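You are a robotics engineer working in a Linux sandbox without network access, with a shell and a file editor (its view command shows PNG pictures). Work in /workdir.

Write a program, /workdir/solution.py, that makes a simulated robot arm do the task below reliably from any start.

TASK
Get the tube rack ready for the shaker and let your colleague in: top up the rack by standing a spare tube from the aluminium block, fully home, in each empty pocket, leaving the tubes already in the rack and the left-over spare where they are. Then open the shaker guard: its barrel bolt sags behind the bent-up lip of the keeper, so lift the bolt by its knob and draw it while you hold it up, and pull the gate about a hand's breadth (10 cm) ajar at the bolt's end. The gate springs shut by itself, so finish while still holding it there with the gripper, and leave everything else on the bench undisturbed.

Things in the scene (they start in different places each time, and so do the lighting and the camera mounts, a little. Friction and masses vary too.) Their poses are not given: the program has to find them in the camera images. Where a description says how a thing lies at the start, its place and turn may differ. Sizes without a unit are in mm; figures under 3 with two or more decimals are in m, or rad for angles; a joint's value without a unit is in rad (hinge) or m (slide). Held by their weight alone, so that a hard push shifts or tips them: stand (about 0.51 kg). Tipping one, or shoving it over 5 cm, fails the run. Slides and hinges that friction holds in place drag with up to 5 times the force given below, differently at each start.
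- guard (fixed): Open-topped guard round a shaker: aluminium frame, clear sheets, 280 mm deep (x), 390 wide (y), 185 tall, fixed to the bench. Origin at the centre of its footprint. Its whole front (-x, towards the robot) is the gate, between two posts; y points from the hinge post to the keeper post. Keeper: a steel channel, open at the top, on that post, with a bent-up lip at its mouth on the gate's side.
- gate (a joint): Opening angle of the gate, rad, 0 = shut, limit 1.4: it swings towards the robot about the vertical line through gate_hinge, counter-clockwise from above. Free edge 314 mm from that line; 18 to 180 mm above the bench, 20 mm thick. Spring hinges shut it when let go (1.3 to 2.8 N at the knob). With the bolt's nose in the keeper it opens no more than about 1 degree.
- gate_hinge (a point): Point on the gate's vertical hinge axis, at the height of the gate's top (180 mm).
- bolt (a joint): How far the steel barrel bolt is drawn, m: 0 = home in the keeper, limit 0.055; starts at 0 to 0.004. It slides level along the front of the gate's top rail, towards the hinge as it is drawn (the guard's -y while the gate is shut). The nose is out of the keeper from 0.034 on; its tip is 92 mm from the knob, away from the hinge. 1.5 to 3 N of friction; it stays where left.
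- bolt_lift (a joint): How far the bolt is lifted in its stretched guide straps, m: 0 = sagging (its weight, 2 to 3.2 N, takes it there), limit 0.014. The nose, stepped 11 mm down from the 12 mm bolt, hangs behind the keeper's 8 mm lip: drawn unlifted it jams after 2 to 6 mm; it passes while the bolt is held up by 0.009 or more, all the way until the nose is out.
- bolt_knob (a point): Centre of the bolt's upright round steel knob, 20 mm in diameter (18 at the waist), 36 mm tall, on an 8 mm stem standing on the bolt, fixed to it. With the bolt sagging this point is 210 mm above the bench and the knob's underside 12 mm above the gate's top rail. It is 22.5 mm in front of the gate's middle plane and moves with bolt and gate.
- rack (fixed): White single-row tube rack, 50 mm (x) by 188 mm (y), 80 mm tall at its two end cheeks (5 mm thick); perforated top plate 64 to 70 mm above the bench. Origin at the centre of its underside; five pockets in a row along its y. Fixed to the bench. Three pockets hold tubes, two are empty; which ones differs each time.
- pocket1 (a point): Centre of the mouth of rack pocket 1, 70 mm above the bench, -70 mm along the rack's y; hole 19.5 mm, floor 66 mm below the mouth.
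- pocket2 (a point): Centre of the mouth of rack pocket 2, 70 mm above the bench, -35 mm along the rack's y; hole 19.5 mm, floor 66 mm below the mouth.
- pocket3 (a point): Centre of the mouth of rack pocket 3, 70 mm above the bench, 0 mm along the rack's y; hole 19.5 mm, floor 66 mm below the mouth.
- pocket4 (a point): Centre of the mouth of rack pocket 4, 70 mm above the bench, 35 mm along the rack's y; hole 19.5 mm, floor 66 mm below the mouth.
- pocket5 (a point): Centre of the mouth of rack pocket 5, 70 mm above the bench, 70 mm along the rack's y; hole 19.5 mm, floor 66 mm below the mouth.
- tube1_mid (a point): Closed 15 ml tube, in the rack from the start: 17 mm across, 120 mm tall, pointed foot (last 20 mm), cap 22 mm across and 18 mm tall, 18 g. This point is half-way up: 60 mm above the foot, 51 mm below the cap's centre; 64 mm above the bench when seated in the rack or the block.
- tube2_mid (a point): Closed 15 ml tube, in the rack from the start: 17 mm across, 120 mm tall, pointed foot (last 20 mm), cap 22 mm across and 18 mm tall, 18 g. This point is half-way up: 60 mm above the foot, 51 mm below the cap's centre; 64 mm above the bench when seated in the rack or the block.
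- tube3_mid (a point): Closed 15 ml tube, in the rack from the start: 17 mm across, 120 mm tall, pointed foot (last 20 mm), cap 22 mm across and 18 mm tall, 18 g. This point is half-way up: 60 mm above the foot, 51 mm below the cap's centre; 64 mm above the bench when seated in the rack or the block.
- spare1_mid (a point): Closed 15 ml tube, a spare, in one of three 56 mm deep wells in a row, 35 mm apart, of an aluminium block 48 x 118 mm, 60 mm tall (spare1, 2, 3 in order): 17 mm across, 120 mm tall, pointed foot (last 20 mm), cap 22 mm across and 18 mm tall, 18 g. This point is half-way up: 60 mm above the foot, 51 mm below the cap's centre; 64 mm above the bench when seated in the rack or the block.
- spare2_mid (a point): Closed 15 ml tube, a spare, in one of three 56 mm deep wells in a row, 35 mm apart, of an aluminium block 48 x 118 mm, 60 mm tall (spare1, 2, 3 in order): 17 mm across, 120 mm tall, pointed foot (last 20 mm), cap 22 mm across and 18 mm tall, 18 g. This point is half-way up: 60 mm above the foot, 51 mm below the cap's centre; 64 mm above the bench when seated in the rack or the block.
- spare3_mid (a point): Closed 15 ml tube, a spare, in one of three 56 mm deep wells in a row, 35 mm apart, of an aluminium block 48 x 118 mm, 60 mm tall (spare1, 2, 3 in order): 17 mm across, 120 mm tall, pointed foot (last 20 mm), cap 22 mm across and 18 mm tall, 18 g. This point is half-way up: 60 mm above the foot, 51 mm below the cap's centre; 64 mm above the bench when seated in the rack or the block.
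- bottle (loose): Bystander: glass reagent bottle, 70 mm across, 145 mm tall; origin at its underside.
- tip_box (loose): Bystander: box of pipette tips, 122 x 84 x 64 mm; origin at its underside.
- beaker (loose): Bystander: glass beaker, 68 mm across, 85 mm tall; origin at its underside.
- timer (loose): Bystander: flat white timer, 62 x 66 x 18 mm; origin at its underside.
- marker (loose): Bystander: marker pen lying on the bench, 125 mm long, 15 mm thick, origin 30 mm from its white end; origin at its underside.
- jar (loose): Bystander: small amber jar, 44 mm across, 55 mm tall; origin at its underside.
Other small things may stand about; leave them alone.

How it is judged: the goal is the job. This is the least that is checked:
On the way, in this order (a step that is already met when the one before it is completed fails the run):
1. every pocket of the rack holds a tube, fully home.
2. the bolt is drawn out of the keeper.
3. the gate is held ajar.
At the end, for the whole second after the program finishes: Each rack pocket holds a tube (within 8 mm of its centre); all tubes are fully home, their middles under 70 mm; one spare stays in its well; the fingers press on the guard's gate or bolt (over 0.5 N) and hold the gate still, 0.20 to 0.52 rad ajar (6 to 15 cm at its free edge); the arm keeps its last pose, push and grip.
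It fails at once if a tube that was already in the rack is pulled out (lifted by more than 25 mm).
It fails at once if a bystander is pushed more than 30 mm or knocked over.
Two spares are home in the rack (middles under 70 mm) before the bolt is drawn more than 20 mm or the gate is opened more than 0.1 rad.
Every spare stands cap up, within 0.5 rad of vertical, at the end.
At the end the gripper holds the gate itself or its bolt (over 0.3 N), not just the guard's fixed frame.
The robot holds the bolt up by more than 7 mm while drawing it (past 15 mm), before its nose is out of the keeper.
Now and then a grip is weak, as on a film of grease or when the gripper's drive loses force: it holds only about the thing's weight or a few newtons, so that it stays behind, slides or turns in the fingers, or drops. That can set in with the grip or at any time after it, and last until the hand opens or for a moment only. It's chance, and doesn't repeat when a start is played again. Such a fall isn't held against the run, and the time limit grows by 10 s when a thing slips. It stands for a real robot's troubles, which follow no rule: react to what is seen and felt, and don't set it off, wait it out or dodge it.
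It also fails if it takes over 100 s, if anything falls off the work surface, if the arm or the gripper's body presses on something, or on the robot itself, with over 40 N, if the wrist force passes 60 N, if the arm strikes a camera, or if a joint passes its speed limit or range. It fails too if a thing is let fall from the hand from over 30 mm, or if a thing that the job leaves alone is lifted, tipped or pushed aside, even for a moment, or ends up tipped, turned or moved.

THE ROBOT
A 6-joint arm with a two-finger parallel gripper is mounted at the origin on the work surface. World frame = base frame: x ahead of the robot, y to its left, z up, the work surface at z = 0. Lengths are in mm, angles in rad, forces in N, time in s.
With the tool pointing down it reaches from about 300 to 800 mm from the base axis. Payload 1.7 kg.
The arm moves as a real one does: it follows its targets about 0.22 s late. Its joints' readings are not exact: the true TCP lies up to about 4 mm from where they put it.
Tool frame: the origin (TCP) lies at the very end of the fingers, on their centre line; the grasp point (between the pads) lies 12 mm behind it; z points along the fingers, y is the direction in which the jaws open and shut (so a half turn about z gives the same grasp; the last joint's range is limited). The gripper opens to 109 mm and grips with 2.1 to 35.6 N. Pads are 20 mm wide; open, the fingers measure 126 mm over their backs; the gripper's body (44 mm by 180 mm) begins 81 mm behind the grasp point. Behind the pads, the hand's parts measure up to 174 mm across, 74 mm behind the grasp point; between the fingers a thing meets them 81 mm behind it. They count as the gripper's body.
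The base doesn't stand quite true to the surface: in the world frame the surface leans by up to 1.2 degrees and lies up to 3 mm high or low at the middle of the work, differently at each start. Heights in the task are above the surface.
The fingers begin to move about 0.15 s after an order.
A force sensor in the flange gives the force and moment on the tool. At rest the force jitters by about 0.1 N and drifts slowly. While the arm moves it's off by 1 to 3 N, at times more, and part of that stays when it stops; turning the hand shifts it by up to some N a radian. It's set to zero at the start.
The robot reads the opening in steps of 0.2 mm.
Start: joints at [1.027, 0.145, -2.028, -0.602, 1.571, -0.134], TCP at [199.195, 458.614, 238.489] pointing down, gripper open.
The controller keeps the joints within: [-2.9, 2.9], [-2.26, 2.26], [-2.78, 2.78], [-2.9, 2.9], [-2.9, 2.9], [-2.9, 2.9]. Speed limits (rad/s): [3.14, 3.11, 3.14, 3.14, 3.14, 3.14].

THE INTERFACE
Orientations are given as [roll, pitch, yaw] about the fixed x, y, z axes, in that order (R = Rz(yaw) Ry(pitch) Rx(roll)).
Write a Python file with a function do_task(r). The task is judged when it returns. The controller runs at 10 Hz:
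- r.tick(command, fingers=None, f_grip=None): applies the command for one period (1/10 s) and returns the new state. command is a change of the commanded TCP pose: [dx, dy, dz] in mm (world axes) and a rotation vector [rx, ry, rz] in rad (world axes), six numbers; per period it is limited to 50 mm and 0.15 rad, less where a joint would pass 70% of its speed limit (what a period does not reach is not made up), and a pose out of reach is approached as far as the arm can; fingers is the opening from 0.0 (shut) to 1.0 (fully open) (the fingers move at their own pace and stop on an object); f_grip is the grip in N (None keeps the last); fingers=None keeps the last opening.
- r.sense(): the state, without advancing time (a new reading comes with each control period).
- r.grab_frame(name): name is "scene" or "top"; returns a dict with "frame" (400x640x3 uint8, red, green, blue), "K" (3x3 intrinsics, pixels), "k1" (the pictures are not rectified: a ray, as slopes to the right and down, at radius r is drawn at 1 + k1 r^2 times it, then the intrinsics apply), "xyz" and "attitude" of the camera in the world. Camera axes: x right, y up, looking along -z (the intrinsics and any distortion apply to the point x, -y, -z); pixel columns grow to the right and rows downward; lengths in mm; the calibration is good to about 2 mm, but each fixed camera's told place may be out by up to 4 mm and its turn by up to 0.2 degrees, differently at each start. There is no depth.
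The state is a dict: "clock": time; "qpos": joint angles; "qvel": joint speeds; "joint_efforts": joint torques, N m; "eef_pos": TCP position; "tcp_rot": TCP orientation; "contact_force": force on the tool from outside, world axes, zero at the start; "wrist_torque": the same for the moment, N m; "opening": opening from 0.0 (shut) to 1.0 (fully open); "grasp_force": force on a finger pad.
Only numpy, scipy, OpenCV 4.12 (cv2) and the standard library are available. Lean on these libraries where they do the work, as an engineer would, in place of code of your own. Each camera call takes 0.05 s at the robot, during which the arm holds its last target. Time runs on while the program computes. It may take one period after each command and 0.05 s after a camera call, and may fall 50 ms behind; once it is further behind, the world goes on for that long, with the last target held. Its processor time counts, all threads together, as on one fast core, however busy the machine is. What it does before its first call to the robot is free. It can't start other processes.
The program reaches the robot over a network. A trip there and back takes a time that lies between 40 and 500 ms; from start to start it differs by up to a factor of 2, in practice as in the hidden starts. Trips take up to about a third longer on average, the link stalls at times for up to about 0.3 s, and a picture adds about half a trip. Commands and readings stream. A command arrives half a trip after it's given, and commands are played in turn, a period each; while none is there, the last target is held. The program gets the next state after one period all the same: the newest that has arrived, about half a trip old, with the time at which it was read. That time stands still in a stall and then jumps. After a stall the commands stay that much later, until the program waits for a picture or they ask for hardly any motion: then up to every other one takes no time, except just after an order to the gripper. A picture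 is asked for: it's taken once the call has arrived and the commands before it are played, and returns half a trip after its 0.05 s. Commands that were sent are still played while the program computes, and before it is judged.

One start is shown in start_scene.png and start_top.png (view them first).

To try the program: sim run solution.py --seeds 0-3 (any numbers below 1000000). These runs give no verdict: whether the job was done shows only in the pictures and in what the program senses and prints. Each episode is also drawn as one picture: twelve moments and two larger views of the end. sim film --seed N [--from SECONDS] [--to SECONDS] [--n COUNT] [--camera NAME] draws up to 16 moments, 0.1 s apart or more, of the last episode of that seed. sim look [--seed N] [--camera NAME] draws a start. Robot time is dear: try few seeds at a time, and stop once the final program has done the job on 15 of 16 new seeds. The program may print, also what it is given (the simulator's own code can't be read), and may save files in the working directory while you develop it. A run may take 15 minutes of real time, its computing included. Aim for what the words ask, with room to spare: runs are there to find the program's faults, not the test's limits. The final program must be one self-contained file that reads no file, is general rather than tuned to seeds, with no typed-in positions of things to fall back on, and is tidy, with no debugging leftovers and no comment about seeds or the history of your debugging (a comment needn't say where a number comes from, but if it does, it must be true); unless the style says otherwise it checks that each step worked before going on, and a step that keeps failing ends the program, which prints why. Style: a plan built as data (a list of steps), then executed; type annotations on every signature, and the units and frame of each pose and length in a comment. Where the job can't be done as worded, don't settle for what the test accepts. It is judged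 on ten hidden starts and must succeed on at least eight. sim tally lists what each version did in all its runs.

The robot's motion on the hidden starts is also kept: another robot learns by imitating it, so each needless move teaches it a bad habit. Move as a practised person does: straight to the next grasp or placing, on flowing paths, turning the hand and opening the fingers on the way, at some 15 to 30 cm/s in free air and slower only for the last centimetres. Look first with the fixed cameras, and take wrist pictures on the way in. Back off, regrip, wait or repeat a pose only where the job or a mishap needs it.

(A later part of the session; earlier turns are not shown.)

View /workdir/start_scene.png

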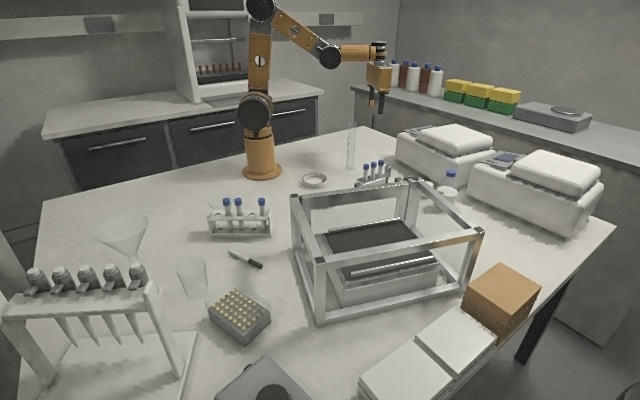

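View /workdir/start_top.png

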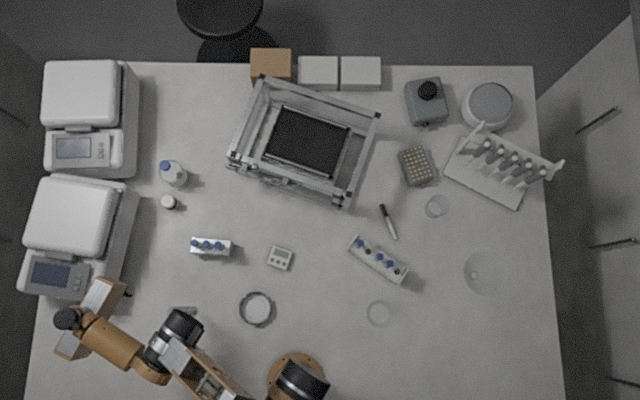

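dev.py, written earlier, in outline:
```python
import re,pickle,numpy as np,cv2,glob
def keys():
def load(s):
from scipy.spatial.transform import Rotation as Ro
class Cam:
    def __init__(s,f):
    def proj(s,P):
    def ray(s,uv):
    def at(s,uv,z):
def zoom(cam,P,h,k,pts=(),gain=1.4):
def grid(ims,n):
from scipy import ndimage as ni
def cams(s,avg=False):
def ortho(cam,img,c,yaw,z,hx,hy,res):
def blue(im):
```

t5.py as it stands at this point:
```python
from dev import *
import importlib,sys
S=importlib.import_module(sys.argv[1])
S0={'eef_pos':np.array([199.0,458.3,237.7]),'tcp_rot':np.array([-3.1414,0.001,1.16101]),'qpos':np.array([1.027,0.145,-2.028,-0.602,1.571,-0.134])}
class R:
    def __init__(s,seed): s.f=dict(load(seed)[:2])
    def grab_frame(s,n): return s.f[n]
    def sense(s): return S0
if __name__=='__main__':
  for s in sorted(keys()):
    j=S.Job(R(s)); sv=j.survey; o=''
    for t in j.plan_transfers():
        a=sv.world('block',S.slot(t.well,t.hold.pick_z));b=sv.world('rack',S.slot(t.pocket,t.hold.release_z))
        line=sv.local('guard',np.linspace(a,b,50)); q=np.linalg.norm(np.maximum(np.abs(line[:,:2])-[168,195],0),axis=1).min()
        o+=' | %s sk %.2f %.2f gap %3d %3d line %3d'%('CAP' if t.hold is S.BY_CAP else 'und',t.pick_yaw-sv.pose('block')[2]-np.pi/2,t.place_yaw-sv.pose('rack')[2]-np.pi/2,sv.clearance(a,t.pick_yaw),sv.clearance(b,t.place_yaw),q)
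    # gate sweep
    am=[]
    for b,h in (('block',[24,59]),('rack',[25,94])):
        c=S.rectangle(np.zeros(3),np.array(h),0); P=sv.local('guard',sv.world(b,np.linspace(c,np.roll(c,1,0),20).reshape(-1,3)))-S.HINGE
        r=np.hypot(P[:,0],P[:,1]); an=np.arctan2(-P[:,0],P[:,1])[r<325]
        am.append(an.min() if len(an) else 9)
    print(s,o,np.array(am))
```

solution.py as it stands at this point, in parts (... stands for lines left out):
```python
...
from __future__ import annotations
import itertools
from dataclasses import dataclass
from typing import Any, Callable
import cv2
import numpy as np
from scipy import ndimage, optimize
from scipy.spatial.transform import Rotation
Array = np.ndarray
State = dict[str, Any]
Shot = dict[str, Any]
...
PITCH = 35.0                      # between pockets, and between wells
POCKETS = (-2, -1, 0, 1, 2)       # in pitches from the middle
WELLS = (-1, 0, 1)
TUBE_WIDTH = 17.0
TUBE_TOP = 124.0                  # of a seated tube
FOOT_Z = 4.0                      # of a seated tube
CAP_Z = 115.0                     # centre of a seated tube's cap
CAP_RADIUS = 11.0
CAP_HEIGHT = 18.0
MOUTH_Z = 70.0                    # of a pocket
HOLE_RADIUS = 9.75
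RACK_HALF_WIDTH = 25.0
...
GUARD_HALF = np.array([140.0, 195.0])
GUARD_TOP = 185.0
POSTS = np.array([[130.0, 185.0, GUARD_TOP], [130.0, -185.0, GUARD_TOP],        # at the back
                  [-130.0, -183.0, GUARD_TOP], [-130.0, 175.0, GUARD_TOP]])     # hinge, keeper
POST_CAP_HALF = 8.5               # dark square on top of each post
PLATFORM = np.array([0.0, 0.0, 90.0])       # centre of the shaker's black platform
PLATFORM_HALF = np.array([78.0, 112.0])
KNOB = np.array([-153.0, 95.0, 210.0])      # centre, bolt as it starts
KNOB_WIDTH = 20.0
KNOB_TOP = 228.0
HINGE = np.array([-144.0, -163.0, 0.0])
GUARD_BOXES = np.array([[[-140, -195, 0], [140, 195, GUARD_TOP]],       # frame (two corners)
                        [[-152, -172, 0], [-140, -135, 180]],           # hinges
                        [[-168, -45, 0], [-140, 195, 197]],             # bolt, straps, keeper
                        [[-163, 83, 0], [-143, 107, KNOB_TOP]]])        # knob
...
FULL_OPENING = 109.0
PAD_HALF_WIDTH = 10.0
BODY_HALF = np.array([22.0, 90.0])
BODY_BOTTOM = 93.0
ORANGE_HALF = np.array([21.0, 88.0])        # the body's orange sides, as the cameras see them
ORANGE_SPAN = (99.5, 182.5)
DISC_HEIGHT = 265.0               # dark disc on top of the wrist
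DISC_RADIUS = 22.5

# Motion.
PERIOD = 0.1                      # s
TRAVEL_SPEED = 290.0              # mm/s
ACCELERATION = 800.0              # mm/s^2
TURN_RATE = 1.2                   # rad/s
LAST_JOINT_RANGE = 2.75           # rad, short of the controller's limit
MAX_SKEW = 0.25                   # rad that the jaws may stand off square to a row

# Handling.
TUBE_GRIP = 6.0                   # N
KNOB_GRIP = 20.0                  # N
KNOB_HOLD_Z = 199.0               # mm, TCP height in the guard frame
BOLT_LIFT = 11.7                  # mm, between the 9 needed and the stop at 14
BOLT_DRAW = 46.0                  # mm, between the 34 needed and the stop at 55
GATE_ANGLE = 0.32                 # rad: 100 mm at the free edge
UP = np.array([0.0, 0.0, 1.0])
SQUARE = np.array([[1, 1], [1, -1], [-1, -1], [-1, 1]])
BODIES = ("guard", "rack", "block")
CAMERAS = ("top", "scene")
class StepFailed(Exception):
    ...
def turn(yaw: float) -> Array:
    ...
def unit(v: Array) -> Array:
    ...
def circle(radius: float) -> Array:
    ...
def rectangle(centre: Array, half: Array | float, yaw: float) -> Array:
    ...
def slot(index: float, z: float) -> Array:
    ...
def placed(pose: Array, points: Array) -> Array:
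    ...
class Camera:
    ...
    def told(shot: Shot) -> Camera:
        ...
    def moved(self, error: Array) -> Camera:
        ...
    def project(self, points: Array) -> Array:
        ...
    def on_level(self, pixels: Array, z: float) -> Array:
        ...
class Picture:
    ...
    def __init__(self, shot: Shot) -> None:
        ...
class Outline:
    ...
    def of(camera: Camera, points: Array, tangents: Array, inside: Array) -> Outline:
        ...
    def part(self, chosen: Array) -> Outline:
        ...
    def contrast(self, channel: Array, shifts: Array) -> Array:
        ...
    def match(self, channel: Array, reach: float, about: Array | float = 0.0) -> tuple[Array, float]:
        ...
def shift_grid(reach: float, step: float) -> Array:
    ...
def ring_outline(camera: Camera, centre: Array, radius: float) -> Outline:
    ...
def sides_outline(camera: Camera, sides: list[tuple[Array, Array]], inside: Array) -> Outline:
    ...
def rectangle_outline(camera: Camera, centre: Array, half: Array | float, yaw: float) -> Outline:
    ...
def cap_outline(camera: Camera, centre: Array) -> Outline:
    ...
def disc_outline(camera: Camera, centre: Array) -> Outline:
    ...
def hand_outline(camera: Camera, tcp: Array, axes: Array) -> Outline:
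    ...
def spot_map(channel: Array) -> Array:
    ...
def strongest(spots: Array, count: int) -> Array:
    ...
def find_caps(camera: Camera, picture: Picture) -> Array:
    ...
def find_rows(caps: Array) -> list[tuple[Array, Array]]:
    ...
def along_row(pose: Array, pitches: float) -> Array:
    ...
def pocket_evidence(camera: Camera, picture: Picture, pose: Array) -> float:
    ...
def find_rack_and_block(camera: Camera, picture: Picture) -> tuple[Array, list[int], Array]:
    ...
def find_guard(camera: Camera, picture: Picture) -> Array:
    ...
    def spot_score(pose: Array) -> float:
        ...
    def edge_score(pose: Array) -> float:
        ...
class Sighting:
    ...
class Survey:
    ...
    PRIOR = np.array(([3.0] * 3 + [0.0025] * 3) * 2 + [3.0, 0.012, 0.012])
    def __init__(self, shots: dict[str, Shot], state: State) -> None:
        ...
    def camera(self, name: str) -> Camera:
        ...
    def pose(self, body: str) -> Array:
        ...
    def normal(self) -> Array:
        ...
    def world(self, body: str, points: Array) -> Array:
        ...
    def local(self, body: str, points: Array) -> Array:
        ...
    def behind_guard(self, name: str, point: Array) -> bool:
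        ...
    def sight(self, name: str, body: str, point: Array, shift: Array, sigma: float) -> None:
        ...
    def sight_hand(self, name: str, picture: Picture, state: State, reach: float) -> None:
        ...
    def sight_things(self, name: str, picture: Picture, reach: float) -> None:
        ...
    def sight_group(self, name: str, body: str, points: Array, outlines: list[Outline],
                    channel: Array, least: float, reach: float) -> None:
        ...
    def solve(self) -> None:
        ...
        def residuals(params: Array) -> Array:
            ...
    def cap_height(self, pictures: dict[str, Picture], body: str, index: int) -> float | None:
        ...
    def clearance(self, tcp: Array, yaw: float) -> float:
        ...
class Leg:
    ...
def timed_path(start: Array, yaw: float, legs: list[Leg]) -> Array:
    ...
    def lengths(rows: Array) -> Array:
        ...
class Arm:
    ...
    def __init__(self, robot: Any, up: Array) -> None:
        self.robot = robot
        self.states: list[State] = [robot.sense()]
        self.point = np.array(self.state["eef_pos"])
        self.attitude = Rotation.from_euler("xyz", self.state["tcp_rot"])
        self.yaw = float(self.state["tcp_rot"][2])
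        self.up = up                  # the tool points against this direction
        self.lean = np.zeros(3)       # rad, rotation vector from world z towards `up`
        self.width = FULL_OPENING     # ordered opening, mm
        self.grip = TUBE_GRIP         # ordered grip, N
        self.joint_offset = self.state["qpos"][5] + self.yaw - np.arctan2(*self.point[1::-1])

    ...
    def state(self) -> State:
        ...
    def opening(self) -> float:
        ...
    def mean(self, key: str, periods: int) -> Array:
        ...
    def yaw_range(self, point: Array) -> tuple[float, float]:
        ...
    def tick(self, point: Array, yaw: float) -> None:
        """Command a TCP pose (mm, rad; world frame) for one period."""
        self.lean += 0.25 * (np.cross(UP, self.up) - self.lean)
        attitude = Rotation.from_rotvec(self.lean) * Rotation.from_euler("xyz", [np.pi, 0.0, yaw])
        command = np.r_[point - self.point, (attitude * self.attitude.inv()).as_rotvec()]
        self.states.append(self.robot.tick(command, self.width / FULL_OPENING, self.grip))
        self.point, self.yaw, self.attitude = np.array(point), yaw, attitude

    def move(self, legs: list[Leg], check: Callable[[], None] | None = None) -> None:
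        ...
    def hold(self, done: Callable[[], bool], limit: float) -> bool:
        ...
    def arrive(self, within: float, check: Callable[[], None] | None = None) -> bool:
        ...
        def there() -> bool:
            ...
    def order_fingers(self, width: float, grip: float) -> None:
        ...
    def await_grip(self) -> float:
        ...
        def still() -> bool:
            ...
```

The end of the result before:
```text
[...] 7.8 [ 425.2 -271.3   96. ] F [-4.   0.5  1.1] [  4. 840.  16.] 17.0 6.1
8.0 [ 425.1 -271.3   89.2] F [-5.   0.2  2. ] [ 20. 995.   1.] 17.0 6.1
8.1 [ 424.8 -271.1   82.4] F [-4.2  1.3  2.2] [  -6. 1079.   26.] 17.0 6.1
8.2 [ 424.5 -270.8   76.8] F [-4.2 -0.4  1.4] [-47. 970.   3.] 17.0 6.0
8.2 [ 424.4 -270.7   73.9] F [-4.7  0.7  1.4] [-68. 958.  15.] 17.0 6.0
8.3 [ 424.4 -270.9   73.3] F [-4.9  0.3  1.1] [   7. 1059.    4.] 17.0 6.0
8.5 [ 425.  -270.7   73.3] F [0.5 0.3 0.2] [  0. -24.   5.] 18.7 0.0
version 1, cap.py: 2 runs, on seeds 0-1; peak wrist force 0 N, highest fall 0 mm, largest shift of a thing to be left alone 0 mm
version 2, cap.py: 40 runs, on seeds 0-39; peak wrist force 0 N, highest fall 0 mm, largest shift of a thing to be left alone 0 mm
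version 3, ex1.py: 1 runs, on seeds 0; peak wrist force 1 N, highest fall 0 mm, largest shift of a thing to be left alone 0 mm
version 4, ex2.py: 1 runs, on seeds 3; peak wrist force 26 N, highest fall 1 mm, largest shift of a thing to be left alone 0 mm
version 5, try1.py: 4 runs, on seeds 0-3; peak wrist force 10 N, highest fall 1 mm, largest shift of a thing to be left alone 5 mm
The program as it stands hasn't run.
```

```bash
cd /workdir; python3 - <<'E'
from dev import *
for s in (0,2,3):
    st=pickle.load(open('data/r%s.pkl'%keys()[s],'rb'))[0]
    i=[k for k,x in enumerate(st) if x['grasp_force']>3][0]
    for x in st[i-6:i+11]: print('%.2f'%x['clock'],x['eef_pos']-st[i]['eef_pos'],(x['qpos']-st[i]['qpos'])*1000,x['joint_efforts'],np.degrees(x['tcp_rot'][:2]))
    print()
E
cat > e3.py <<'E'

def do_task(r):
    global ACCELERATION
    job=Job(r); arm=job.arm; sv=job.survey
    P=sv.world('block',slot(-1,0.))+[0,-70,66]; arm.width=42
    arm.move([Leg(P+[0,0,170],290,50,1.57),Leg(P+[0,0,60],170)])
    rad=unit(P*[1,1,0]); tan=np.cross(UP,rad)
    def trial(name,legs,pre=0,acc=800):
        global ACCELERATION
        ACCELERATION=800
        arm.move([Leg(P+12*UP,170),Leg(P-pre*UP,70)]); arm.arrive(4.)
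        if pre: arm.move([Leg(P,30)])
        arm.hold(lambda:False,.7); n=len(arm.states); p=arm.state['eef_pos']; ACCELERATION=acc
        arm.move(legs); arm.arrive(8.)
        D=np.array([s['eef_pos']-p for s in arm.states[n:]])
        print(name,'rest',((p-P)@np.c_[rad,tan,UP]).round(1),' '.join('%.0f:%.1f'%(d[2],d@rad) for d in D if d[2]<70),'tan %.1f'%np.abs(D@tan).max())
    T=P+110*UP
    trial('base',[Leg(T,290)])
    trial('slow5@20',[Leg(P+5*UP,20),Leg(T,290)])
    trial('slow8@15',[Leg(P+8*UP,15),Leg(T,290)])
    trial('acc200',[Leg(T,290)],acc=200)
    trial('pre3',[Leg(T,290)],pre=3)
    trial('pre3 acc300',[Leg(T,290)],pre=3,acc=300)
    trial('ff',[Leg(P+4*UP+3*rad,290),Leg(P+20*UP+3*rad,290),Leg(P+70*UP+1*rad,290),Leg(T,290)])
    trial('ff acc400',[Leg(P+3*UP+2.5*rad,290),Leg(P+12*UP+2.5*rad,290),Leg(P+50*UP+.5*rad,290),Leg(T,290)],acc=400)
E
cat base.py job.py e3.py > ex3.py; sim run ex3.py --seeds 2
```

```text
2.86 [ 1.91  0.89 14.23] [ -0.04 -49.15  11.36  57.86  -0.71   0.  ] [ -3.56 -19.39   3.32  -5.72   0.48  -0.51] [179.84  -0.66]
2.97 [1.7  0.81 6.95] [ -0.02 -22.61   7.01  26.97  -0.54  -0.01] [ -3.33 -20.16   2.59  -5.58   0.47  -0.48] [179.85  -0.67]
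3.07 [1.11 0.53 3.38] [ -0.03 -10.35   3.82  12.17  -0.34   0.01] [ -3.11 -17.58   2.63  -5.61   0.48  -0.48] [179.88  -0.67]
3.16 [0.84 0.41 2.08] [-0.02 -5.72  2.18  5.76 -0.24  0.  ] [ -2.93 -14.62   2.42  -5.59   0.48  -0.48] [179.88  -0.67]
3.27 [0.65 0.32 1.4 ] [-0.02 -3.37  1.17  2.36 -0.12  0.01] [ -2.69 -13.19   2.28  -5.6    0.48  -0.49] [179.88  -0.68]
3.52 [0.15 0.05 0.32] [-0.05 -0.75  0.19  0.41 -0.02  0.  ] [ -2.18 -13.04   2.2   -5.61   0.48  -0.49] [179.97  -0.67]
3.76 [0. 0. 0.] [0. 0. 0. 0. 0. 0.] [ -1.68 -12.81   2.12  -5.53   0.47  -0.52] [-180.     -0.66]
3.85 [ 0.02  0.   -0.01] [-0.03  0.06  0.03 -0.05  0.02  0.  ] [ -1.49 -12.67   2.07  -5.51   0.48  -0.5 ] [180.    -0.66]
3.97 [ 0.02  0.01 -0.01] [-0.01  0.09  0.03 -0.12  0.02 -0.03] [ -1.25 -15.77   2.12  -5.12   0.47  -0.52] [180.    -0.66]
4.07 [0.01 0.01 0.01] [-0.    0.   -0.01 -0.09  0.01 -0.02] [ -1.15 -34.74   2.94  -1.66   0.5   -0.53] [180.    -0.66]
4.17 [-1.   -0.58  1.29] [-0.04 -8.22 -0.02 12.32  0.02  0.01] [ -1.27 -47.29   6.35  -0.59   0.48  -0.56] [-179.77   -0.6 ]
4.27 [-2.99 -1.72  7.92] [ -0.04 -38.69   0.52  49.66  -0.    -0.03] [ -1.82 -47.74  12.54  -0.29   0.49  -0.65] [-179.42   -0.51]
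4.36 [-3.14 -1.79 20.81] [ -0.03 -86.86   8.65 107.34   0.05  -0.45] [ -2.65 -47.99  13.12  -0.05   0.49  -0.58] [-179.34   -0.5 ]
4.47 [-2.26 -1.29 43.47] [  -0.   -164.39   28.7   203.14    0.     -1.  ] [ -4.38 -36.22  13.96  -0.16   0.49  -0.58] [-179.44   -0.52]
4.56 [-1.33 -1.12 65.75] [  -0.69 -235.32   51.9   293.63    0.01   -2.78] [ -7.46 -28.1   14.04  -0.24   0.5   -0.59] [-179.64   -0.57]
4.67 [-0.21 -3.85 90.97] [  -7.05 -312.97   79.77  395.92    0.04   -9.77] [ -9.79 -24.94  14.03  -0.32   0.51  -0.61] [-179.83   -0.62]
4.76 [  1.01 -10.73 109.63] [ -21.45 -372.11   98.55  473.42    0.05  -23.82] [-11.95 -23.44  13.76  -0.59   0.5   -0.63] [-179.86   -0.63]

3.03 [ 0.31 -0.05  6.69] [ -0.05 -28.49   3.7   32.48  -0.66  -0.03] [ -2.   -19.63   1.76  -5.61   0.48  -0.27] [179.83  -0.95]
3.13 [ 0.25 -0.02  3.09] [ -0.06 -12.96   1.78  14.66  -0.44  -0.01] [ -1.01 -17.44   1.49  -5.59   0.48  -0.17] [179.82  -0.97]
3.23 [0.34 0.05 1.76] [-0.05 -6.55  0.91  6.46 -0.3  -0.  ] [ -0.06 -13.83   1.26  -5.59   0.47  -0.1 ] [179.78  -1.  ]
3.33 [0.38 0.09 1.25] [-0.04 -4.04  0.53  3.12 -0.21  0.01] [  0.81 -12.28   1.17  -5.58   0.47  -0.02] [179.76  -1.02]
3.48 [0.18 0.03 0.54] [-0.06 -1.61  0.13  0.97 -0.1  -0.  ] [  2.36 -11.95   1.14  -5.59   0.47   0.1 ] [179.79  -1.  ]
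3.65 [-0.   -0.04  0.06] [-0.05 -0.33  0.    0.39 -0.06  0.01] [  3.98 -11.91   1.12  -5.6    0.48   0.23] [179.84  -0.99]
3.75 [0. 0. 0.] [0. 0. 0. 0. 0. 0.] [  4.98 -11.52   1.07  -5.46   0.47   0.3 ] [179.84  -0.99]
3.85 [0.04 0.01 0.  ] [-0.04  0.09  0.03 -0.17  0.04 -0.  ] [  5.93 -11.26   1.01  -5.4    0.46   0.37] [179.83  -0.99]
3.95 [-0.06  0.15 -0.01] [ 0.39  0.14  0.05 -0.17 -0.04  0.  ] [  4.92 -23.18   1.32  -3.78   0.46   0.46] [179.83  -0.99]
4.05 [-0.61  0.1   0.54] [ 0.78 -3.82 -0.03  5.43 -0.02  0.01] [  5.04 -48.21   3.58  -0.11   0.47   0.49] [179.92  -0.95]
4.14 [-2.59 -0.77  4.52] [  0.78 -27.35   0.02  36.03  -0.01  -0.01] [  4.78 -48.31   9.16  -0.29   0.46   0.47] [-179.72   -0.76]
4.25 [-3.86 -1.31 16.68] [  0.78 -82.41   5.06 100.04   0.04   0.  ] [  3.69 -50.22  11.94   0.11   0.45   0.33] [-179.52   -0.67]
4.35 [-3.36 -1.1  35.61] [   0.78 -158.97   20.91  192.29    0.02   -0.02] [  2.12 -40.03  12.98  -0.12   0.47   0.14] [-179.53   -0.67]
4.45 [-2.38 -0.67 59.41] [   0.77 -247.09   45.18  300.67    0.01    0.02] [ -4.57 -27.8   13.31  -0.2    0.48  -0.52] [-179.73   -0.77]
4.54 [-1.99 -1.53 81.58] [  -1.4  -325.25   70.69  401.1     0.03   -5.78] [-10.67 -23.24  13.5   -0.31   0.49  -0.62] [-179.9    -0.86]
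4.65 [ -1.19  -8.05 105.52] [ -16.2  -408.85   98.07  510.38    0.42  -26.22] [-12.52 -19.47  13.35  -0.58   0.43  -0.66] [180.    -0.92]
4.73 [  0.01 -18.05 120.98] [ -38.94 -465.04  112.18  579.44    0.59  -54.61] [-12.64 -15.16  13.23  -0.81   0.43  -0.66] [179.91  -0.96]

2.98 [ 0.23  0.07 18.65] [  0.74 -62.48   7.1   69.82  -1.76   0.68] [ -4.85 -20.55   3.63  -5.76   0.46  -0.59] [178.92  -0.23]
3.09 [0.27 0.05 9.4 ] [  0.64 -31.6    3.73  35.56  -1.71   0.51] [ -4.95 -20.71   3.04  -5.68   0.53  -0.6 ] [178.92  -0.24]
3.18 [0.16 0.08 4.57] [  0.47 -15.39   1.94  17.55  -1.     0.31] [ -4.92 -21.41   2.84  -5.61   0.48  -0.59] [178.93  -0.28]
3.27 [0.16 0.07 2.28] [ 0.3  -7.47  1.05  8.36 -0.66  0.2 ] [ -4.9  -18.58   2.67  -5.6    0.49  -0.6 ] [178.92  -0.3 ]
3.38 [0.27 0.14 1.39] [ 0.2  -3.9   0.55  3.4  -0.37  0.1 ] [ -4.95 -15.88   2.47  -5.58   0.48  -0.58] [178.87  -0.33]
3.62 [0.09 0.04 0.39] [ 0.05 -1.    0.09  0.65 -0.09  0.03] [ -4.96 -15.21   2.41  -5.6    0.48  -0.6 ] [178.91  -0.34]
3.85 [0. 0. 0.] [0. 0. 0. 0. 0. 0.] [ -5.   -14.85   2.34  -5.48   0.48  -0.6 ] [178.94  -0.33]
3.96 [-0.   -0.   -0.03] [ 0.    0.11 -0.02 -0.13 -0.01 -0.01] [ -5.   -14.58   2.29  -5.4    0.5   -0.6 ] [178.94  -0.33]
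4.06 [ 0.01  0.01 -0.04] [ 0.04  0.15  0.02 -0.16 -0.04 -0.02] [ -5.02 -15.59   2.27  -5.2    0.51  -0.61] [178.94  -0.33]
4.15 [ 0.01 -0.   -0.04] [ 0.    0.14  0.   -0.15 -0.04 -0.02] [ -4.99 -33.36   2.59  -2.69   0.53  -0.62] [178.94  -0.33]
4.26 [-1.   -0.45  1.57] [ 0.   -8.46 -0.07 12.59 -0.02 -0.05] [ -4.89 -51.96   5.02  -0.57   0.54  -0.59] [179.16  -0.25]
4.36 [-2.78 -1.23  9.87] [  0.01 -41.07  -0.05  50.51   0.01  -0.  ] [ -4.68 -49.54  11.64  -0.12   0.54  -0.58] [179.45  -0.14]
4.46 [-3.72 -1.59 25.57] [  0.01 -95.51   5.64 113.23   0.27  -0.  ] [ -4.46 -47.37  13.3   -0.16   0.44  -0.55] [179.59  -0.11]
4.55 [-3.21 -1.37 45.98] [   0.   -159.48   19.36  189.1     0.24   -0.01] [ -5.11 -37.56  13.69  -0.29   0.43  -0.58] [179.49  -0.14]
4.66 [-2.58 -1.9  72.65] [  -1.49 -238.62   41.21  286.19    0.25   -3.44] [ -7.67 -30.49  13.58  -0.35   0.46  -0.61] [179.28  -0.22]
4.74 [-2.49 -4.97 92.23] [  -7.29 -296.55   57.4   358.61    0.27  -13.45] [ -9.64 -29.04  13.52  -0.45   0.52  -0.62] [179.19  -0.24]
4.86 [ -2.45 -15.74 116.32] [ -27.87 -371.49   71.32  445.6     0.91  -45.45] [-11.5  -24.13  12.96  -0.73   0.44  -0.66] [179.09  -0.29]

seed 2: ran (31.1 s, 0.13 s of it while the program computed)
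  peaks (forces smoothed over 0.04 s; joint_speed as a share of its limit): {'wrist_N': 0.9, 'joint_speed': 0.38}
  printed:
    base rest [0.4 0.1 0.9] -0:-0.0 -0:-0.0 1:-0.2 1:-0.8 13:-3.3 25:-1.3 31:-3.1 44:-3.2 67:-1.2 tan 0.6
    slow5@20 rest [0.4 0.1 0.9] -0:-0.0 -0:-0.0 -0:-0.0 0:0.1 1:-0.5 4:-1.7 9:-3.1 22:-3.2 40:-2.3 63:-0.7 tan 0.6
    slow8@15 rest [0.4 0.1 0.9] -0:-0.0 -0:-0.0 -0:-0.0 0:0.1 1:-0.4 3:-0.7 5:-1.0 6:-1.6 9:-2.1 16:-2.2 30:-2.0 49:-0.9 70:0.5 tan 0.6
    acc200 rest [0.5 0.3 0.9] -0:-0.0 -0:-0.1 -0:-0.1 1:-0.3 3:-1.6 9:-2.5 16:-2.2 25:-2.1 36:-1.9 48:-1.6 60:-1.3 tan 0.4
    pre3 rest [0.5 0.3 0.8] 0:-0.1 0:-0.2 1:-1.0 4:-2.7 10:-3.9 10:-3.9 53:-1.7 tan 0.7
    pre3 acc300 rest [0.5 0.3 0.8] 0:-0.0 0:-0.1 0:-0.4 2:-1.2 6:-2.3 12:-2.8 22:-2.6 33:-2.5 47:-2.0 62:-1.5 tan 0.6
    ff rest [0.5 0.2 0.9] -0:-0.0 -0:-0.0 -0:-0.0 1:-1.8 10:-1.0 25:-0.5 44:0.2 68:1.1 tan 0.3
    ff acc400 rest [0.5 0.1 0.9] -0:-0.1 -0:-0.1 -0:-0.0 -0:-1.6 6:-0.6 14:-0.1 28:-0.4 44:-0.3 61:0.2 tan 0.3
seed 2 drawn, picture: /workdir/pics/film_49_2.png
1 run
```

```bash
cd /workdir; python3 - <<'E'
from dev import *
st=sum([pickle.load(open('data/r%s.pkl'%keys()[s],'rb'))[0] for s in range(4)],[])
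q=np.array([x['qpos'] for x in st]);p=np.array([x['eef_pos'] for x in st])
r=p[:,0]*np.cos(q[:,0])+p[:,1]*np.sin(q[:,0])
R=Ro.from_euler('xyz',[x['tcp_rot'] for x in st]).as_matrix()[:,:,2]; zr=R[:,0]*np.cos(q[:,0])+R[:,1]*np.sin(q[:,0])
a=q[:,1];b=q[:,1]-q[:,2];c=b+q[:,3]
A=np.vstack([np.c_[np.ones(len(a)),0*a,np.sin(a),np.sin(b),np.cos(b),np.sin(c),zr],np.c_[0*a,np.ones(len(a)),np.cos(a),np.cos(b),-np.sin(b),np.cos(c),R[:,2]]])
x=np.linalg.lstsq(A,np.r_[r,p[:,2]],rcond=None)[0];print(x,np.std(A@x-np.r_[r,p[:,2]]))
for s in st[::25]:
    q=s['qpos'];P=s['eef_pos'];print(P.round(),q,(P[0]*np.cos(q[0])+P[1]*np.sin(q[0])-x[0]-x[2]*np.sin(q[1])).round(),(x[1]+x[2]*np.cos(q[1])-P[2]).round())
E
```

```text
[  0.   270.63 360.83 290.85   0.   203.75 224.41] 1.3965861589120452e-13
[199. 459. 238.] [ 1.03  0.15 -2.03 -0.6   1.57 -0.13] 443.0 390.0
[370. 290.  77.] [ 0.52  0.53 -2.34 -1.31  1.58 -1.33] 281.0 504.0
[415.   9. 219.] [-0.15 -0.05 -2.31 -0.69  1.58 -1.94] 426.0 412.0
[ 448. -187.   79.] [-0.54  0.54 -2.28 -1.24  1.58 -2.29] 295.0 502.0
[377. 223. 194.] [ 0.38  0.08 -2.31 -0.82  1.58 -1.45] 403.0 436.0
[360. 310. 189.] [ 0.56  0.19 -2.2  -0.82  1.58 -1.28] 403.0 436.0
[ 442. -153.  132.] [-0.48  0.33 -2.3  -1.05  1.58 -2.23] 344.0 480.0
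[ 462. -109.  258.] [-0.38  0.05 -2.06 -0.53  1.58 -2.09] 453.0 374.0
[618. 262. 207.] [ 0.3   0.61 -1.45 -0.48  1.58 -1.19] 461.0 360.0
[589. 215. 219.] [ 0.24  0.49 -1.61 -0.53  1.58 -1.37] 455.0 371.0
[218. 435. 238.] [ 0.97  0.11 -2.07 -0.6   1.58 -0.24] 442.0 391.0
[323. 297.  70.] [ 0.58  0.53 -2.44 -1.38  1.58 -0.82] 252.0 513.0
[ 454. -122.  175.] [-0.4   0.21 -2.22 -0.85  1.57 -1.94] 390.0 448.0
[ 450. -121.  162.] [-0.4   0.24 -2.25 -0.91  1.57 -1.93] 376.0 459.0
[331. 329.  80.] [ 0.63  0.51 -2.34 -1.27  1.58 -0.77] 285.0 506.0
[416.  71. 217.] [ 0.01 -0.02 -2.29 -0.69  1.57 -1.49] 423.0 415.0
[455. -60.  77.] [-0.27  0.51 -2.36 -1.29  1.57 -1.81] 277.0 508.0
[560. 191. 213.] [ 0.21  0.41 -1.74 -0.57  1.58 -1.77] 443.0 388.0
[571. 165. 214.] [ 0.17  0.42 -1.73 -0.57  1.58 -1.82] 444.0 387.0
[239. 407. 237.] [ 0.9   0.07 -2.12 -0.63  1.58 -0.35] 441.0 394.0
[372. 239.  71.] [ 0.41  0.54 -2.45 -1.42  1.58 -1.1 ] 251.0 510.0
[ 417. -177.  213.] [-0.56  0.07 -2.22 -0.72  1.59 -2.28] 421.0 417.0
[ 425. -271.   73.] [-0.71  0.58 -2.21 -1.21  1.59 -2.47] 302.0 499.0
[377. 222. 188.] [ 0.37  0.1  -2.32 -0.86  1.59 -1.16] 397.0 442.0
[377. 232. 209.] [ 0.39  0.05 -2.28 -0.77  1.58 -1.14] 418.0 422.0
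[ 412. -204.  113.] [-0.61  0.39 -2.34 -1.15  1.59 -2.38] 319.0 492.0
[442. -87. 259.] [-0.35 -0.02 -2.12 -0.52  1.59 -2.13] 454.0 372.0
[509. 173. 206.] [ 0.2   0.3  -1.96 -0.69  1.59 -1.61] 428.0 410.0
[466. 102. 212.] [ 0.07  0.14 -2.16 -0.73  1.59 -2.03] 422.0 417.0
[426. 263. 146.] [ 0.42  0.36 -2.2  -1.01  1.57 -1.21] 369.0 462.0
[429. 134. 214.] [ 0.15  0.06 -2.25 -0.76  1.58 -1.6 ] 423.0 417.0
[ 436. -233.   94.] [-0.63  0.51 -2.25 -1.19  1.59 -2.72] 315.0 492.0
[429.  20. 185.] [-0.11  0.09 -2.36 -0.89  1.58 -1.98] 392.0 446.0
[424. 296.  67.] [ 0.48  0.63 -2.19 -1.26  1.57 -1.16] 302.0 496.0
[ 401. -147.  201.] [-0.51  0.03 -2.34 -0.81  1.58 -2.58] 409.0 430.0
[ 400. -172.  124.] [-0.57  0.31 -2.42 -1.16  1.59 -2.65] 321.0 491.0
[578.  83. 203.] [ 0.03  0.41 -1.82 -0.68  1.58 -1.52] 438.0 399.0
[556.  35. 212.] [-0.06  0.33 -1.91 -0.68  1.58 -1.7 ] 437.0 400.0
```

```bash
cd /workdir; python3 - <<'E'
s=open('base.py').read()
s=s.replace("MAX_SKEW =","ELBOW = np.array([-290.0, 505.0])   # mm outward and up from the TCP, when it is near the bench\nELBOW_LEAD = 0.009                # rad\nLEAD_DECAY = 0.82\nMAX_SKEW =")
a=s.index("        attitude = Rotation.from_rotvec(self.lean)"); b=s.index("    def move(")
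s=s[:a]+'''        outward = unit(point * [1, 1, 0])
        lead = self.lead * np.cross(outward, UP)
        sent = point - np.cross(lead, ELBOW[0] * outward + ELBOW[1] * UP)
        attitude = Rotation.from_rotvec(self.lean + lead) * Rotation.from_euler("xyz", [np.pi, 0.0, yaw])
        command = np.r_[sent - self.sent, (attitude * self.attitude.inv()).as_rotvec()]
        self.states.append(self.robot.tick(command, self.width / FULL_OPENING, self.grip))
        self.point, self.yaw, self.sent, self.attitude = np.array(point), yaw, sent, attitude
        self.lead *= LEAD_DECAY

'''+s[b:]
s=s.replace("        self.attitude = Rotation.from_euler(\"xyz\", self.state[\"tcp_rot\"])\n","        self.sent = self.point\n        self.lead = 0.0\n        self.attitude = Rotation.from_euler(\"xyz\", self.state[\"tcp_rot\"])\n")
open('base.py','w').write(s)
E
cat > e3.py <<'E'

def do_task(r):
    global ACCELERATION,LEAD_DECAY
    job=Job(r); arm=job.arm; sv=job.survey
    P=sv.world('block',slot(-1,0.))+[0,-70,66]; arm.width=42
    arm.move([Leg(P+[0,0,170],290,50,1.57),Leg(P+[0,0,60],170)])
    rad=unit(P*[1,1,0]); tan=np.cross(UP,rad)
    def trial(lead,dec,acc):
        global ACCELERATION,LEAD_DECAY
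        ACCELERATION=800; LEAD_DECAY=dec
        arm.move([Leg(P+12*UP,170),Leg(P,70)]); arm.arrive(4.)
        arm.hold(lambda:False,.6); n=len(arm.states); p=arm.state['eef_pos']; ACCELERATION=acc; arm.lead=lead
        Z=lambda s:Rotation.from_euler('xyz',s['tcp_rot']).as_matrix()[:,2]; z0=Z(arm.state)
        arm.move([Leg(P+120*UP,290)]); arm.arrive(30.)
        D=np.array([s['eef_pos']-p+(Z(s)-z0)*(6+s['eef_pos'][2]-p[2]) for s in arm.states[n:]])
        print(lead,dec,acc,' '.join('%.0f:%.1f'%(d[2],d@rad) for d in D if d[2]<60))
    for a in [(0,.8,800),(.007,.8,800),(.010,.8,800),(.013,.8,800),(.009,.9,800),(.009,.8,400),(.012,.7,400)]: trial(*a)
E
cat base.py job.py e3.py > ex3.py; sim run ex3.py --seeds 5
```

```text
seed 5: ran (24.77 s, 0.14 s of it while the program computed)
  peaks (forces smoothed over 0.04 s; joint_speed as a share of its limit): {'wrist_N': 0.91, 'joint_speed': 0.32}
  printed:
    0 0.8 800 -0:-0.0 -0:-0.0 0:-0.0 3:-2.1 12:-3.9 30:-3.5 53:-2.2
    0.007 0.8 800 -0:-0.1 -0:-0.1 0:-0.0 3:-1.2 14:-0.6 31:-0.3 54:0.6
    0.01 0.8 800 -0:-0.0 -0:-0.0 -0:-0.1 1:-0.2 9:0.3 23:0.9 39:1.2
    0.013 0.8 800 -0:-0.1 -0:-0.1 -0:-0.1 1:0.3 9:1.6 22:2.1 44:2.4
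    0.009 0.9 800 -0:-0.0 -0:-0.1 -0:-0.1 1:-0.4 7:-0.1 23:0.9 43:1.6
    0.009 0.8 400 -0:-0.0 -0:-0.1 -0:-0.1 0:0.1 4:0.4 11:1.2 24:1.5 39:1.2 55:1.5
    0.012 0.7 400 -0:-0.1 -0:-0.1 -0:-0.1 1:0.5 4:1.3 11:1.8 24:1.6 37:1.2 56:1.2
seed 5 drawn, picture: /workdir/pics/film_50_5.png
1 run
```

```bash
cd /workdir; sed -i 's/ELBOW_LEAD = 0.009 /ELBOW_LEAD = 0.0085/; s/LEAD_DECAY = 0.82/LEAD_DECAY = 0.8/' base.py; cat > rec.py <<'E'


class Rec:
    def __init__(s,r): s.r=r; s.ev=[]
    def tick(s,*a): x=s.r.tick(*a); s.ev.append(('t',a,x)); return x
    def sense(s): x=s.r.sense(); s.ev.append(('s',None,x)); return x
    def grab_frame(s,n): x=s.r.grab_frame(n); s.ev.append(('f',n,x)); return x
E
cat > e4.py <<'E'

def do_task(r):
    import pickle
    r=Rec(r); job=Job(r); arm=job.arm; sv=job.survey; trip=job.plan_transfers()[0]
    job.pick(trip); arm.lead=ELBOW_LEAD
    W=lambda z:sv.world('rack',slot(trip.pocket,z))
    arm.move(job.hop('rack',slot(trip.pocket,0),trip.place_yaw,213.,55.)+[Leg(W(145),150)]); arm.arrive(2.); arm.hold(lambda:False,.5)
    t0=arm.mean('wrist_torque',5); P=W(108)
    arm.move([Leg(P,50)]); arm.arrive(2.); ax=turn(arm.yaw-np.pi/2); hits={}
    print('push at entry',np.cross(UP,arm.mean('wrist_torque',2)-t0)/.22@ax)
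    for d in (0,1):
        for sg in (-1,1):
            n=len(arm.states)
            for i in range(30):
                arm.tick(arm.point+sg*.4*ax[:,d],arm.yaw)
                f=np.cross(UP,arm.state['wrist_torque']-t0)/.22@ax[:,d]*sg
                if f<-0.8: break
            s=arm.state; hits[d,sg]=s['eef_pos']+Rotation.from_euler('xyz',s['tcp_rot']).as_matrix()[:,2]*40
        mid=(hits[d,1]+hits[d,-1])/2; print('play',(hits[d,1]-hits[d,-1])@ax[:,d],'centre',(mid-W(68))@ax[:,d])
        arm.move([Leg(arm.point+ax[:,d]*((mid-W(68)+P-arm.point)@ax[:,d]),10)]); arm.hold(lambda:False,.4)
    arm.move([Leg(arm.point-32*arm.up,50)]); arm.arrive(3.); arm.order_fingers(30,6); arm.hold(lambda:False,.3); job.look(); f0=arm.mean('contact_force',3)[2]
    for i in range(30):
        arm.tick(arm.point-.5*arm.up,arm.yaw)
        if arm.state['contact_force'][2]-f0>3: break
    touch=arm.state['eef_pos']; print('plate',sv.local('rack',touch))
    job.grip_knob(); arm.hold(lambda:False,.3); print('knob',arm.opening(),np.cross(UP,arm.state['wrist_torque']-arm.states[-9]['wrist_torque'])/.22)
    pickle.dump((r.ev,hits,touch,trip.pocket),open('data/p%d.pkl'%int(sv.told['top'].centre[0]*1000),'wb'))
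E
cat base.py job.py rec.py e4.py > ex4.py; sim run ex4.py --seeds 1-6 | grep -v drawn
```

```text
seed 1: ran (24.94 s, 0.14 s of it while the program computed)
  peaks (forces smoothed over 0.04 s; joint_speed as a share of its limit): {'wrist_N': 25.83, 'joint_speed': 0.36}
  printed:
    push at entry [-0.00423403  0.04007141  0.        ]
    play 2.645972378594067 centre -1.176324543720689
    play 2.147704617857705 centre -0.5782864154863157
    plate [ -0.44030621 -33.64922268  68.4079945 ]
    knob 19.76188637617209 [-5.34812032 -1.86693762  0.        ]
seed 2: ran (26.39 s, 0.19 s of it while the program computed)
  peaks (forces smoothed over 0.04 s; joint_speed as a share of its limit): {'wrist_N': 35.77, 'joint_speed': 0.35}
  printed:
    push at entry [-2.67743379 -0.10314026  0.        ]
    play 2.741595748567949 centre -2.913260080911756
    play 1.9092061559775348 centre -1.1205867717148161
    plate [ -0.71255631 -33.75560633  66.90788515]
    knob 19.76188637617209 [ 0.92643553  0.27331186 -0.        ]
seed 3: ran (26.58 s, 0.12 s of it while the program computed)
  peaks (forces smoothed over 0.04 s; joint_speed as a share of its limit): {'wrist_N': 31.55, 'joint_speed': 0.33}
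  printed:
    push at entry [-2.1092745   0.97638818  0.        ]
    play 1.716734957764543 centre -2.3530925695495877
    play 2.223650856392811 centre 0.021935051601509256
    plate [-0.11872625  1.34547125 65.55597211]
    knob 19.76188637617209 [ 1.10131803 -0.1075028   0.        ]
seed 4: ran (26.51 s, 0.17 s of it while the program computed)
  peaks (forces smoothed over 0.04 s; joint_speed as a share of its limit): {'wrist_N': 26.13, 'joint_speed': 0.35}
  printed:
    push at entry [ 0.04085466 -0.12585478  0.        ]
    play 2.6472666381415877 centre -0.7419610371701802
    play 1.3724022963023768 centre -0.9593448147503615
    plate [ -0.68766515 -69.81256002  67.46645051]
    knob 19.76188637617209 [-1.72938994 -0.39473328  0.        ]
seed 5: ran (25.37 s, 0.14 s of it while the program computed)
  peaks (forces smoothed over 0.04 s; joint_speed as a share of its limit): {'wrist_N': 28.92, 'joint_speed': 0.37}
  printed:
    push at entry [0.06986436 0.01778714 0.        ]
    play 2.4320061672541273 centre -0.8936626962343924
    play 2.6903793290658458 centre -0.3360571794137037
    plate [-0.56452009  1.28303808 65.56293626]
    knob 19.76188637617209 [-2.94595471 -0.98519761  0.        ]
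seed 6: ran (25.45 s, 0.13 s of it while the program computed)
  peaks (forces smoothed over 0.04 s; joint_speed as a share of its limit): {'wrist_N': 27.45, 'joint_speed': 0.33}
  printed:
    push at entry [-1.00762322  0.43591519  0.        ]
    play 1.8421978361895295 centre -2.0810995837443462
    play 2.502422257770619 centre 0.2822395434311489
    plate [ -0.67858996 -32.83083571  67.48854932]
    knob 19.76188637617209 [-1.68881235 -0.37386596  0.        ]
6 run
```

```bash
cd /workdir; cat > t6.py <<'E'
from dev import *
import importlib; S=importlib.import_module('base')
D={s:pickle.load(open('data/p%s.pkl'%keys()[s],'rb')) for s in range(1,7)}
def replay(s):
    ev,hits,touch,pk=D[s]; fr=[]
    for i,e in enumerate(ev):
        if e[0]=='f': fr.append((e[1],e[2],next(x[2] for x in ev[i:] if x[0]=='s')))
    sv=S.Survey({n:f for n,f,_ in fr[:2]},fr[1][2]); out=[]
    def err():
        ax=S.turn(sv.pose('rack')[2]); W=sv.world('rack',S.slot(pk,68.))
        return [((hits[d,1]+hits[d,-1])/2-W)@ax[:,d] for d in (0,1)]+[sv.local('rack',touch)[2]+.6-70]
    out+=err()
    for k in range(2,len(fr),2):
        for n,f,st in fr[k:k+2]: sv.sight_hand(n,S.Picture(f),st,3.)
        sv.solve()
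        if k<6: out+=err()
    res=[(x.pixel-sv.camera(x.camera).project(x.point)) for x in sv.sightings if x.body=='hand']
    return out,(np.ravel(res) if len(res)==8 else np.full(16,np.nan)),sv.params[:12]/sv.PRIOR[:12]
def test(h,r,sp,verbose=False):
    S.DISC_HEIGHT,S.DISC_RADIUS,S.ORANGE_SPAN=h,r,sp
    R=[replay(s) for s in D]; E=np.array([x[0] for x in R]); Q=np.array([x[1] for x in R])
    print(h,r,sp,'mean',E.mean(0),'sd',E.std(0),'res %.3f'%np.sqrt(np.nanmean(Q**2)),'prior %.2f'%np.sqrt(np.mean([x[2]**2 for x in R])))
    if verbose: print(E,np.nanmean(Q,0))
if __name__=='__main__':
    test(265,22.5,(99.5,182.5),1)
    for h in (259,262,265):
        for r in (21,22.5,24): test(h,r,(97.5,180.5))
E
python3 t6.py
```

```text
265 22.5 (99.5, 182.5) mean [-2.01 -1.43 -1.57 -1.69 -0.45 -1.83 -0.83  0.92 -2.5 ] sd [1.24 0.6  1.05 0.8  0.5  1.13 0.17 0.57 1.04] res 0.353 prior 0.82
[[-1.28 -1.18 -0.11 -1.18 -0.58 -0.1  -0.76  0.91 -0.99]
 [-3.16 -2.31 -1.1  -2.91 -1.12 -1.71 -1.04  0.93 -2.49]
 [-3.2  -1.11 -3.47 -2.35  0.02 -3.93 -0.58  1.12 -3.84]
 [-0.38 -2.17 -1.25 -0.74 -0.96 -1.63 -0.84 -0.11 -1.93]
 [-0.73 -0.66 -2.21 -0.89 -0.34 -2.15 -0.7   0.85 -3.84]
 [-3.31 -1.18 -1.27 -2.08  0.28 -1.47 -1.04  1.83 -1.91]] [ 0.31  0.19 -0.25  0.1   0.29  0.18  0.22  0.01 -0.52 -0.08  0.61  0.45 -0.14  0.07  0.07 -0.19]
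259 21 (97.5, 180.5) mean [-3.14  1.67 -1.34 -1.81  1.85 -1.11 -0.05  1.93 -1.05] sd [1.01 0.62 1.12 0.56 0.6  1.07 0.45 0.77 0.99] res 0.384 prior 0.86
259 22.5 (97.5, 180.5) mean [-2.69  0.52 -1.03 -1.95  0.86 -0.83 -0.69  1.58 -1.06] sd [0.92 0.58 1.09 0.47 0.53 1.13 0.12 0.48 1.02] res 0.322 prior 0.78
259 24 (97.5, 180.5) mean [-2.56 -0.48 -0.78 -2.35 -0.   -0.73 -1.36  1.43 -1.31] sd [1.03 0.6  1.06 0.66 0.57 1.21 0.33 0.52 1.17] res 0.431 prior 0.72
262 21 (97.5, 180.5) mean [-2.73  0.72 -1.13 -1.59  1.27 -0.92 -0.1   1.66 -0.94] sd [1.1  0.64 1.15 0.57 0.55 1.1  0.31 0.72 0.95] res 0.320 prior 0.81
262 22.5 (97.5, 180.5) mean [-2.41 -0.48 -0.73 -1.91  0.23 -0.62 -0.86  1.42 -1.05] sd [1.09 0.57 1.09 0.55 0.52 1.2  0.15 0.55 1.11] res 0.336 prior 0.77
262 24 (97.5, 180.5) mean [-2.16 -1.47 -0.47 -2.2  -0.66 -0.52 -1.46  0.83 -1.13] sd [1.14 0.59 0.98 0.71 0.54 1.06 0.26 0.6  1.23] res 0.480 prior 0.76
265 21 (97.5, 180.5) mean [-2.44 -0.34 -0.86 -1.53  0.6  -0.8  -0.29  1.46 -1.03] sd [1.26 0.57 1.11 0.66 0.45 1.14 0.22 0.58 1.04] res 0.329 prior 0.80
265 22.5 (97.5, 180.5) mean [-2.06 -1.44 -0.51 -1.9  -0.41 -0.55 -1.03  1.05 -1.09] sd [1.23 0.61 0.96 0.74 0.53 1.06 0.19 0.66 1.1 ] res 0.367 prior 0.81
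265 24 (97.5, 180.5) mean [-1.82 -2.52 -0.24 -1.91 -1.48 -0.32 -1.39  0.1  -0.99] sd [1.28 0.66 0.99 0.85 0.67 1.03 0.41 0.84 1.28] res 0.598 prior 0.82
```

```bash
cd /workdir; python3 - <<'E'
s=open('t6.py').read()
s=s.replace("return [((hits[d,1]+hits[d,-1])/2-W)@ax[:,d] for d in (0,1)]","W=W-ax[:,1]*(slot_y-sv.local('block',fr[2][2]['eef_pos'])[1])\n        return [((hits[d,1]+hits[d,-1])/2-W)@ax[:,d] for d in (0,1)]").replace("def replay","slot_y=-35\nTH=[0]\ndef replay")
s=s.replace("    sv=S.Survey(","    fr=[(n,dict(f,xyz=S.turn(TH[0])@f['xyz'],attitude=f['attitude']+[0,0,TH[0]]),st) for n,f,st in fr]\n    sv=S.Survey(")
s=s.replace("if verbose: print(E,np.nanmean(Q,0))","if verbose: print(E,np.nanmean(Q,0),'\\n',np.array([x[2] for x in R]))")
s=s[:s.index("if __name__")]
open('t6.py','w').write(s)
E
cat > t7.py <<'E'
from t6 import *
test(263,21.5,(97,180),1)
for th in (-.002,-.004):
    TH[0]=th; test(263,21.5,(97,180))
    test(266,21,(97,180)); test(260,22,(97,180))
TH[0]=0
import t5
S.DISC_HEIGHT,S.DISC_RADIUS,S.ORANGE_SPAN=263,21.5,(97,180)
H=[]
for s in sorted(keys()):
    f=dict(load(s)[:2]); sv=S.Survey(f,t5.S0)
    H.append(np.r_[[x.pixel-sv.told[x.camera].project(x.point) for x in sv.sightings[:2]]].ravel().tolist()+list(sv.params[12:15]*[1,57,57]))
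print(np.mean(H,0),np.std(H,0)/np.sqrt(40))
E
python3 t7.py
```

```text
263 21.5 (97, 180) mean [-2.48 -1.79 -0.62 -1.63 -1.73 -0.53 -0.38 -1.57 -0.72] sd [1.18 0.55 1.1  0.64 0.58 1.11 0.17 0.67 1.08] res 0.296 prior 0.79
[[-1.37 -1.71  1.06 -1.73 -1.42  1.25 -0.53 -0.95  0.58]
 [-3.67 -2.45 -0.32 -2.47 -2.5  -0.54 -0.58 -2.33 -0.29]
 [-3.32 -1.48 -2.46 -1.81 -1.91 -2.44 -0.37 -2.2  -1.63]
 [-0.9  -2.47 -0.47 -0.58 -2.16 -0.28 -0.17 -1.87 -0.41]
 [-1.73 -0.89 -1.42 -1.05 -0.68 -1.07 -0.13 -0.45 -2.6 ]
 [-3.9  -1.72 -0.12 -2.13 -1.69 -0.09 -0.5  -1.6   0.04]] [ 0.18  0.31 -0.28  0.1   0.1   0.13  0.17  0.   -0.19 -0.27  0.5   0.24 -0.15 -0.07 -0.1  -0.32] 
 [[ 0.7  -1.52  0.21 -0.97 -0.59 -1.33  0.53 -1.17  0.5  -0.6   0.33 -0.85]
 [-0.31 -0.28 -0.28 -0.37  1.21 -1.36  0.67 -1.65  0.28 -0.96  0.21 -0.6 ]
 [ 0.59  0.32 -0.52  0.11  0.46 -1.08  0.72 -1.76  0.26 -0.19  0.59 -0.89]
 [ 0.36 -0.24  0.81  0.05 -0.61 -0.38  0.53 -1.11 -1.53 -0.7   0.01 -1.29]
 [ 0.17 -0.29  0.18 -0.45 -0.37  0.1   0.19 -0.75 -0.24 -1.02  0.78 -1.33]
 [ 0.54 -0.31 -0.11  0.3  -0.12 -1.99  0.25 -1.21 -0.46 -0.94  0.58 -1.02]]
263 21.5 (97, 180) mean [-1.31 -1.67 -0.47 -0.78 -1.59 -0.27  0.05 -1.43 -0.55] sd [1.05 0.65 1.18 0.48 0.69 1.12 0.23 0.75 1.03] res 0.251 prior 0.67
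266 21 (97, 180) mean [-1.03 -1.51 -0.39 -0.52 -1.39 -0.23  0.12 -1.11 -0.53] sd [1.25 0.71 1.14 0.64 0.77 1.14 0.37 0.76 1.01] res 0.270 prior 0.68
260 22 (97, 180) mean [-1.49 -1.8  -0.7  -0.89 -1.8  -0.46  0.   -1.7  -0.64] sd [0.85 0.57 1.21 0.4  0.62 1.19 0.25 0.72 1.07] res 0.242 prior 0.67
263 21.5 (97, 180) mean [-0.18 -1.59 -0.44  0.19 -1.54 -0.27  0.43 -1.4  -0.47] sd [0.95 0.78 1.12 0.35 0.83 1.12 0.23 0.76 0.93] res 0.215 prior 0.57
266 21 (97, 180) mean [ 0.16 -1.42 -0.22  0.38 -1.28 -0.08  0.46 -1.05 -0.42] sd [1.13 0.86 1.1  0.49 0.89 1.07 0.31 0.78 0.89] res 0.236 prior 0.59
260 22 (97, 180) mean [-0.4  -1.8  -0.6  -0.08 -1.81 -0.29  0.36 -1.72 -0.46] sd [0.87 0.79 1.15 0.3  0.82 1.17 0.16 0.78 0.93] res 0.244 prior 0.59
Traceback (most recent call last):
  File "/workdir/t7.py", line 7, in <module>
    import t5
  File "/workdir/t5.py", line 3, in <module>
    S=importlib.import_module(sys.argv[1])
                              ~~~~~~~~^^^
IndexError: list index out of range
```

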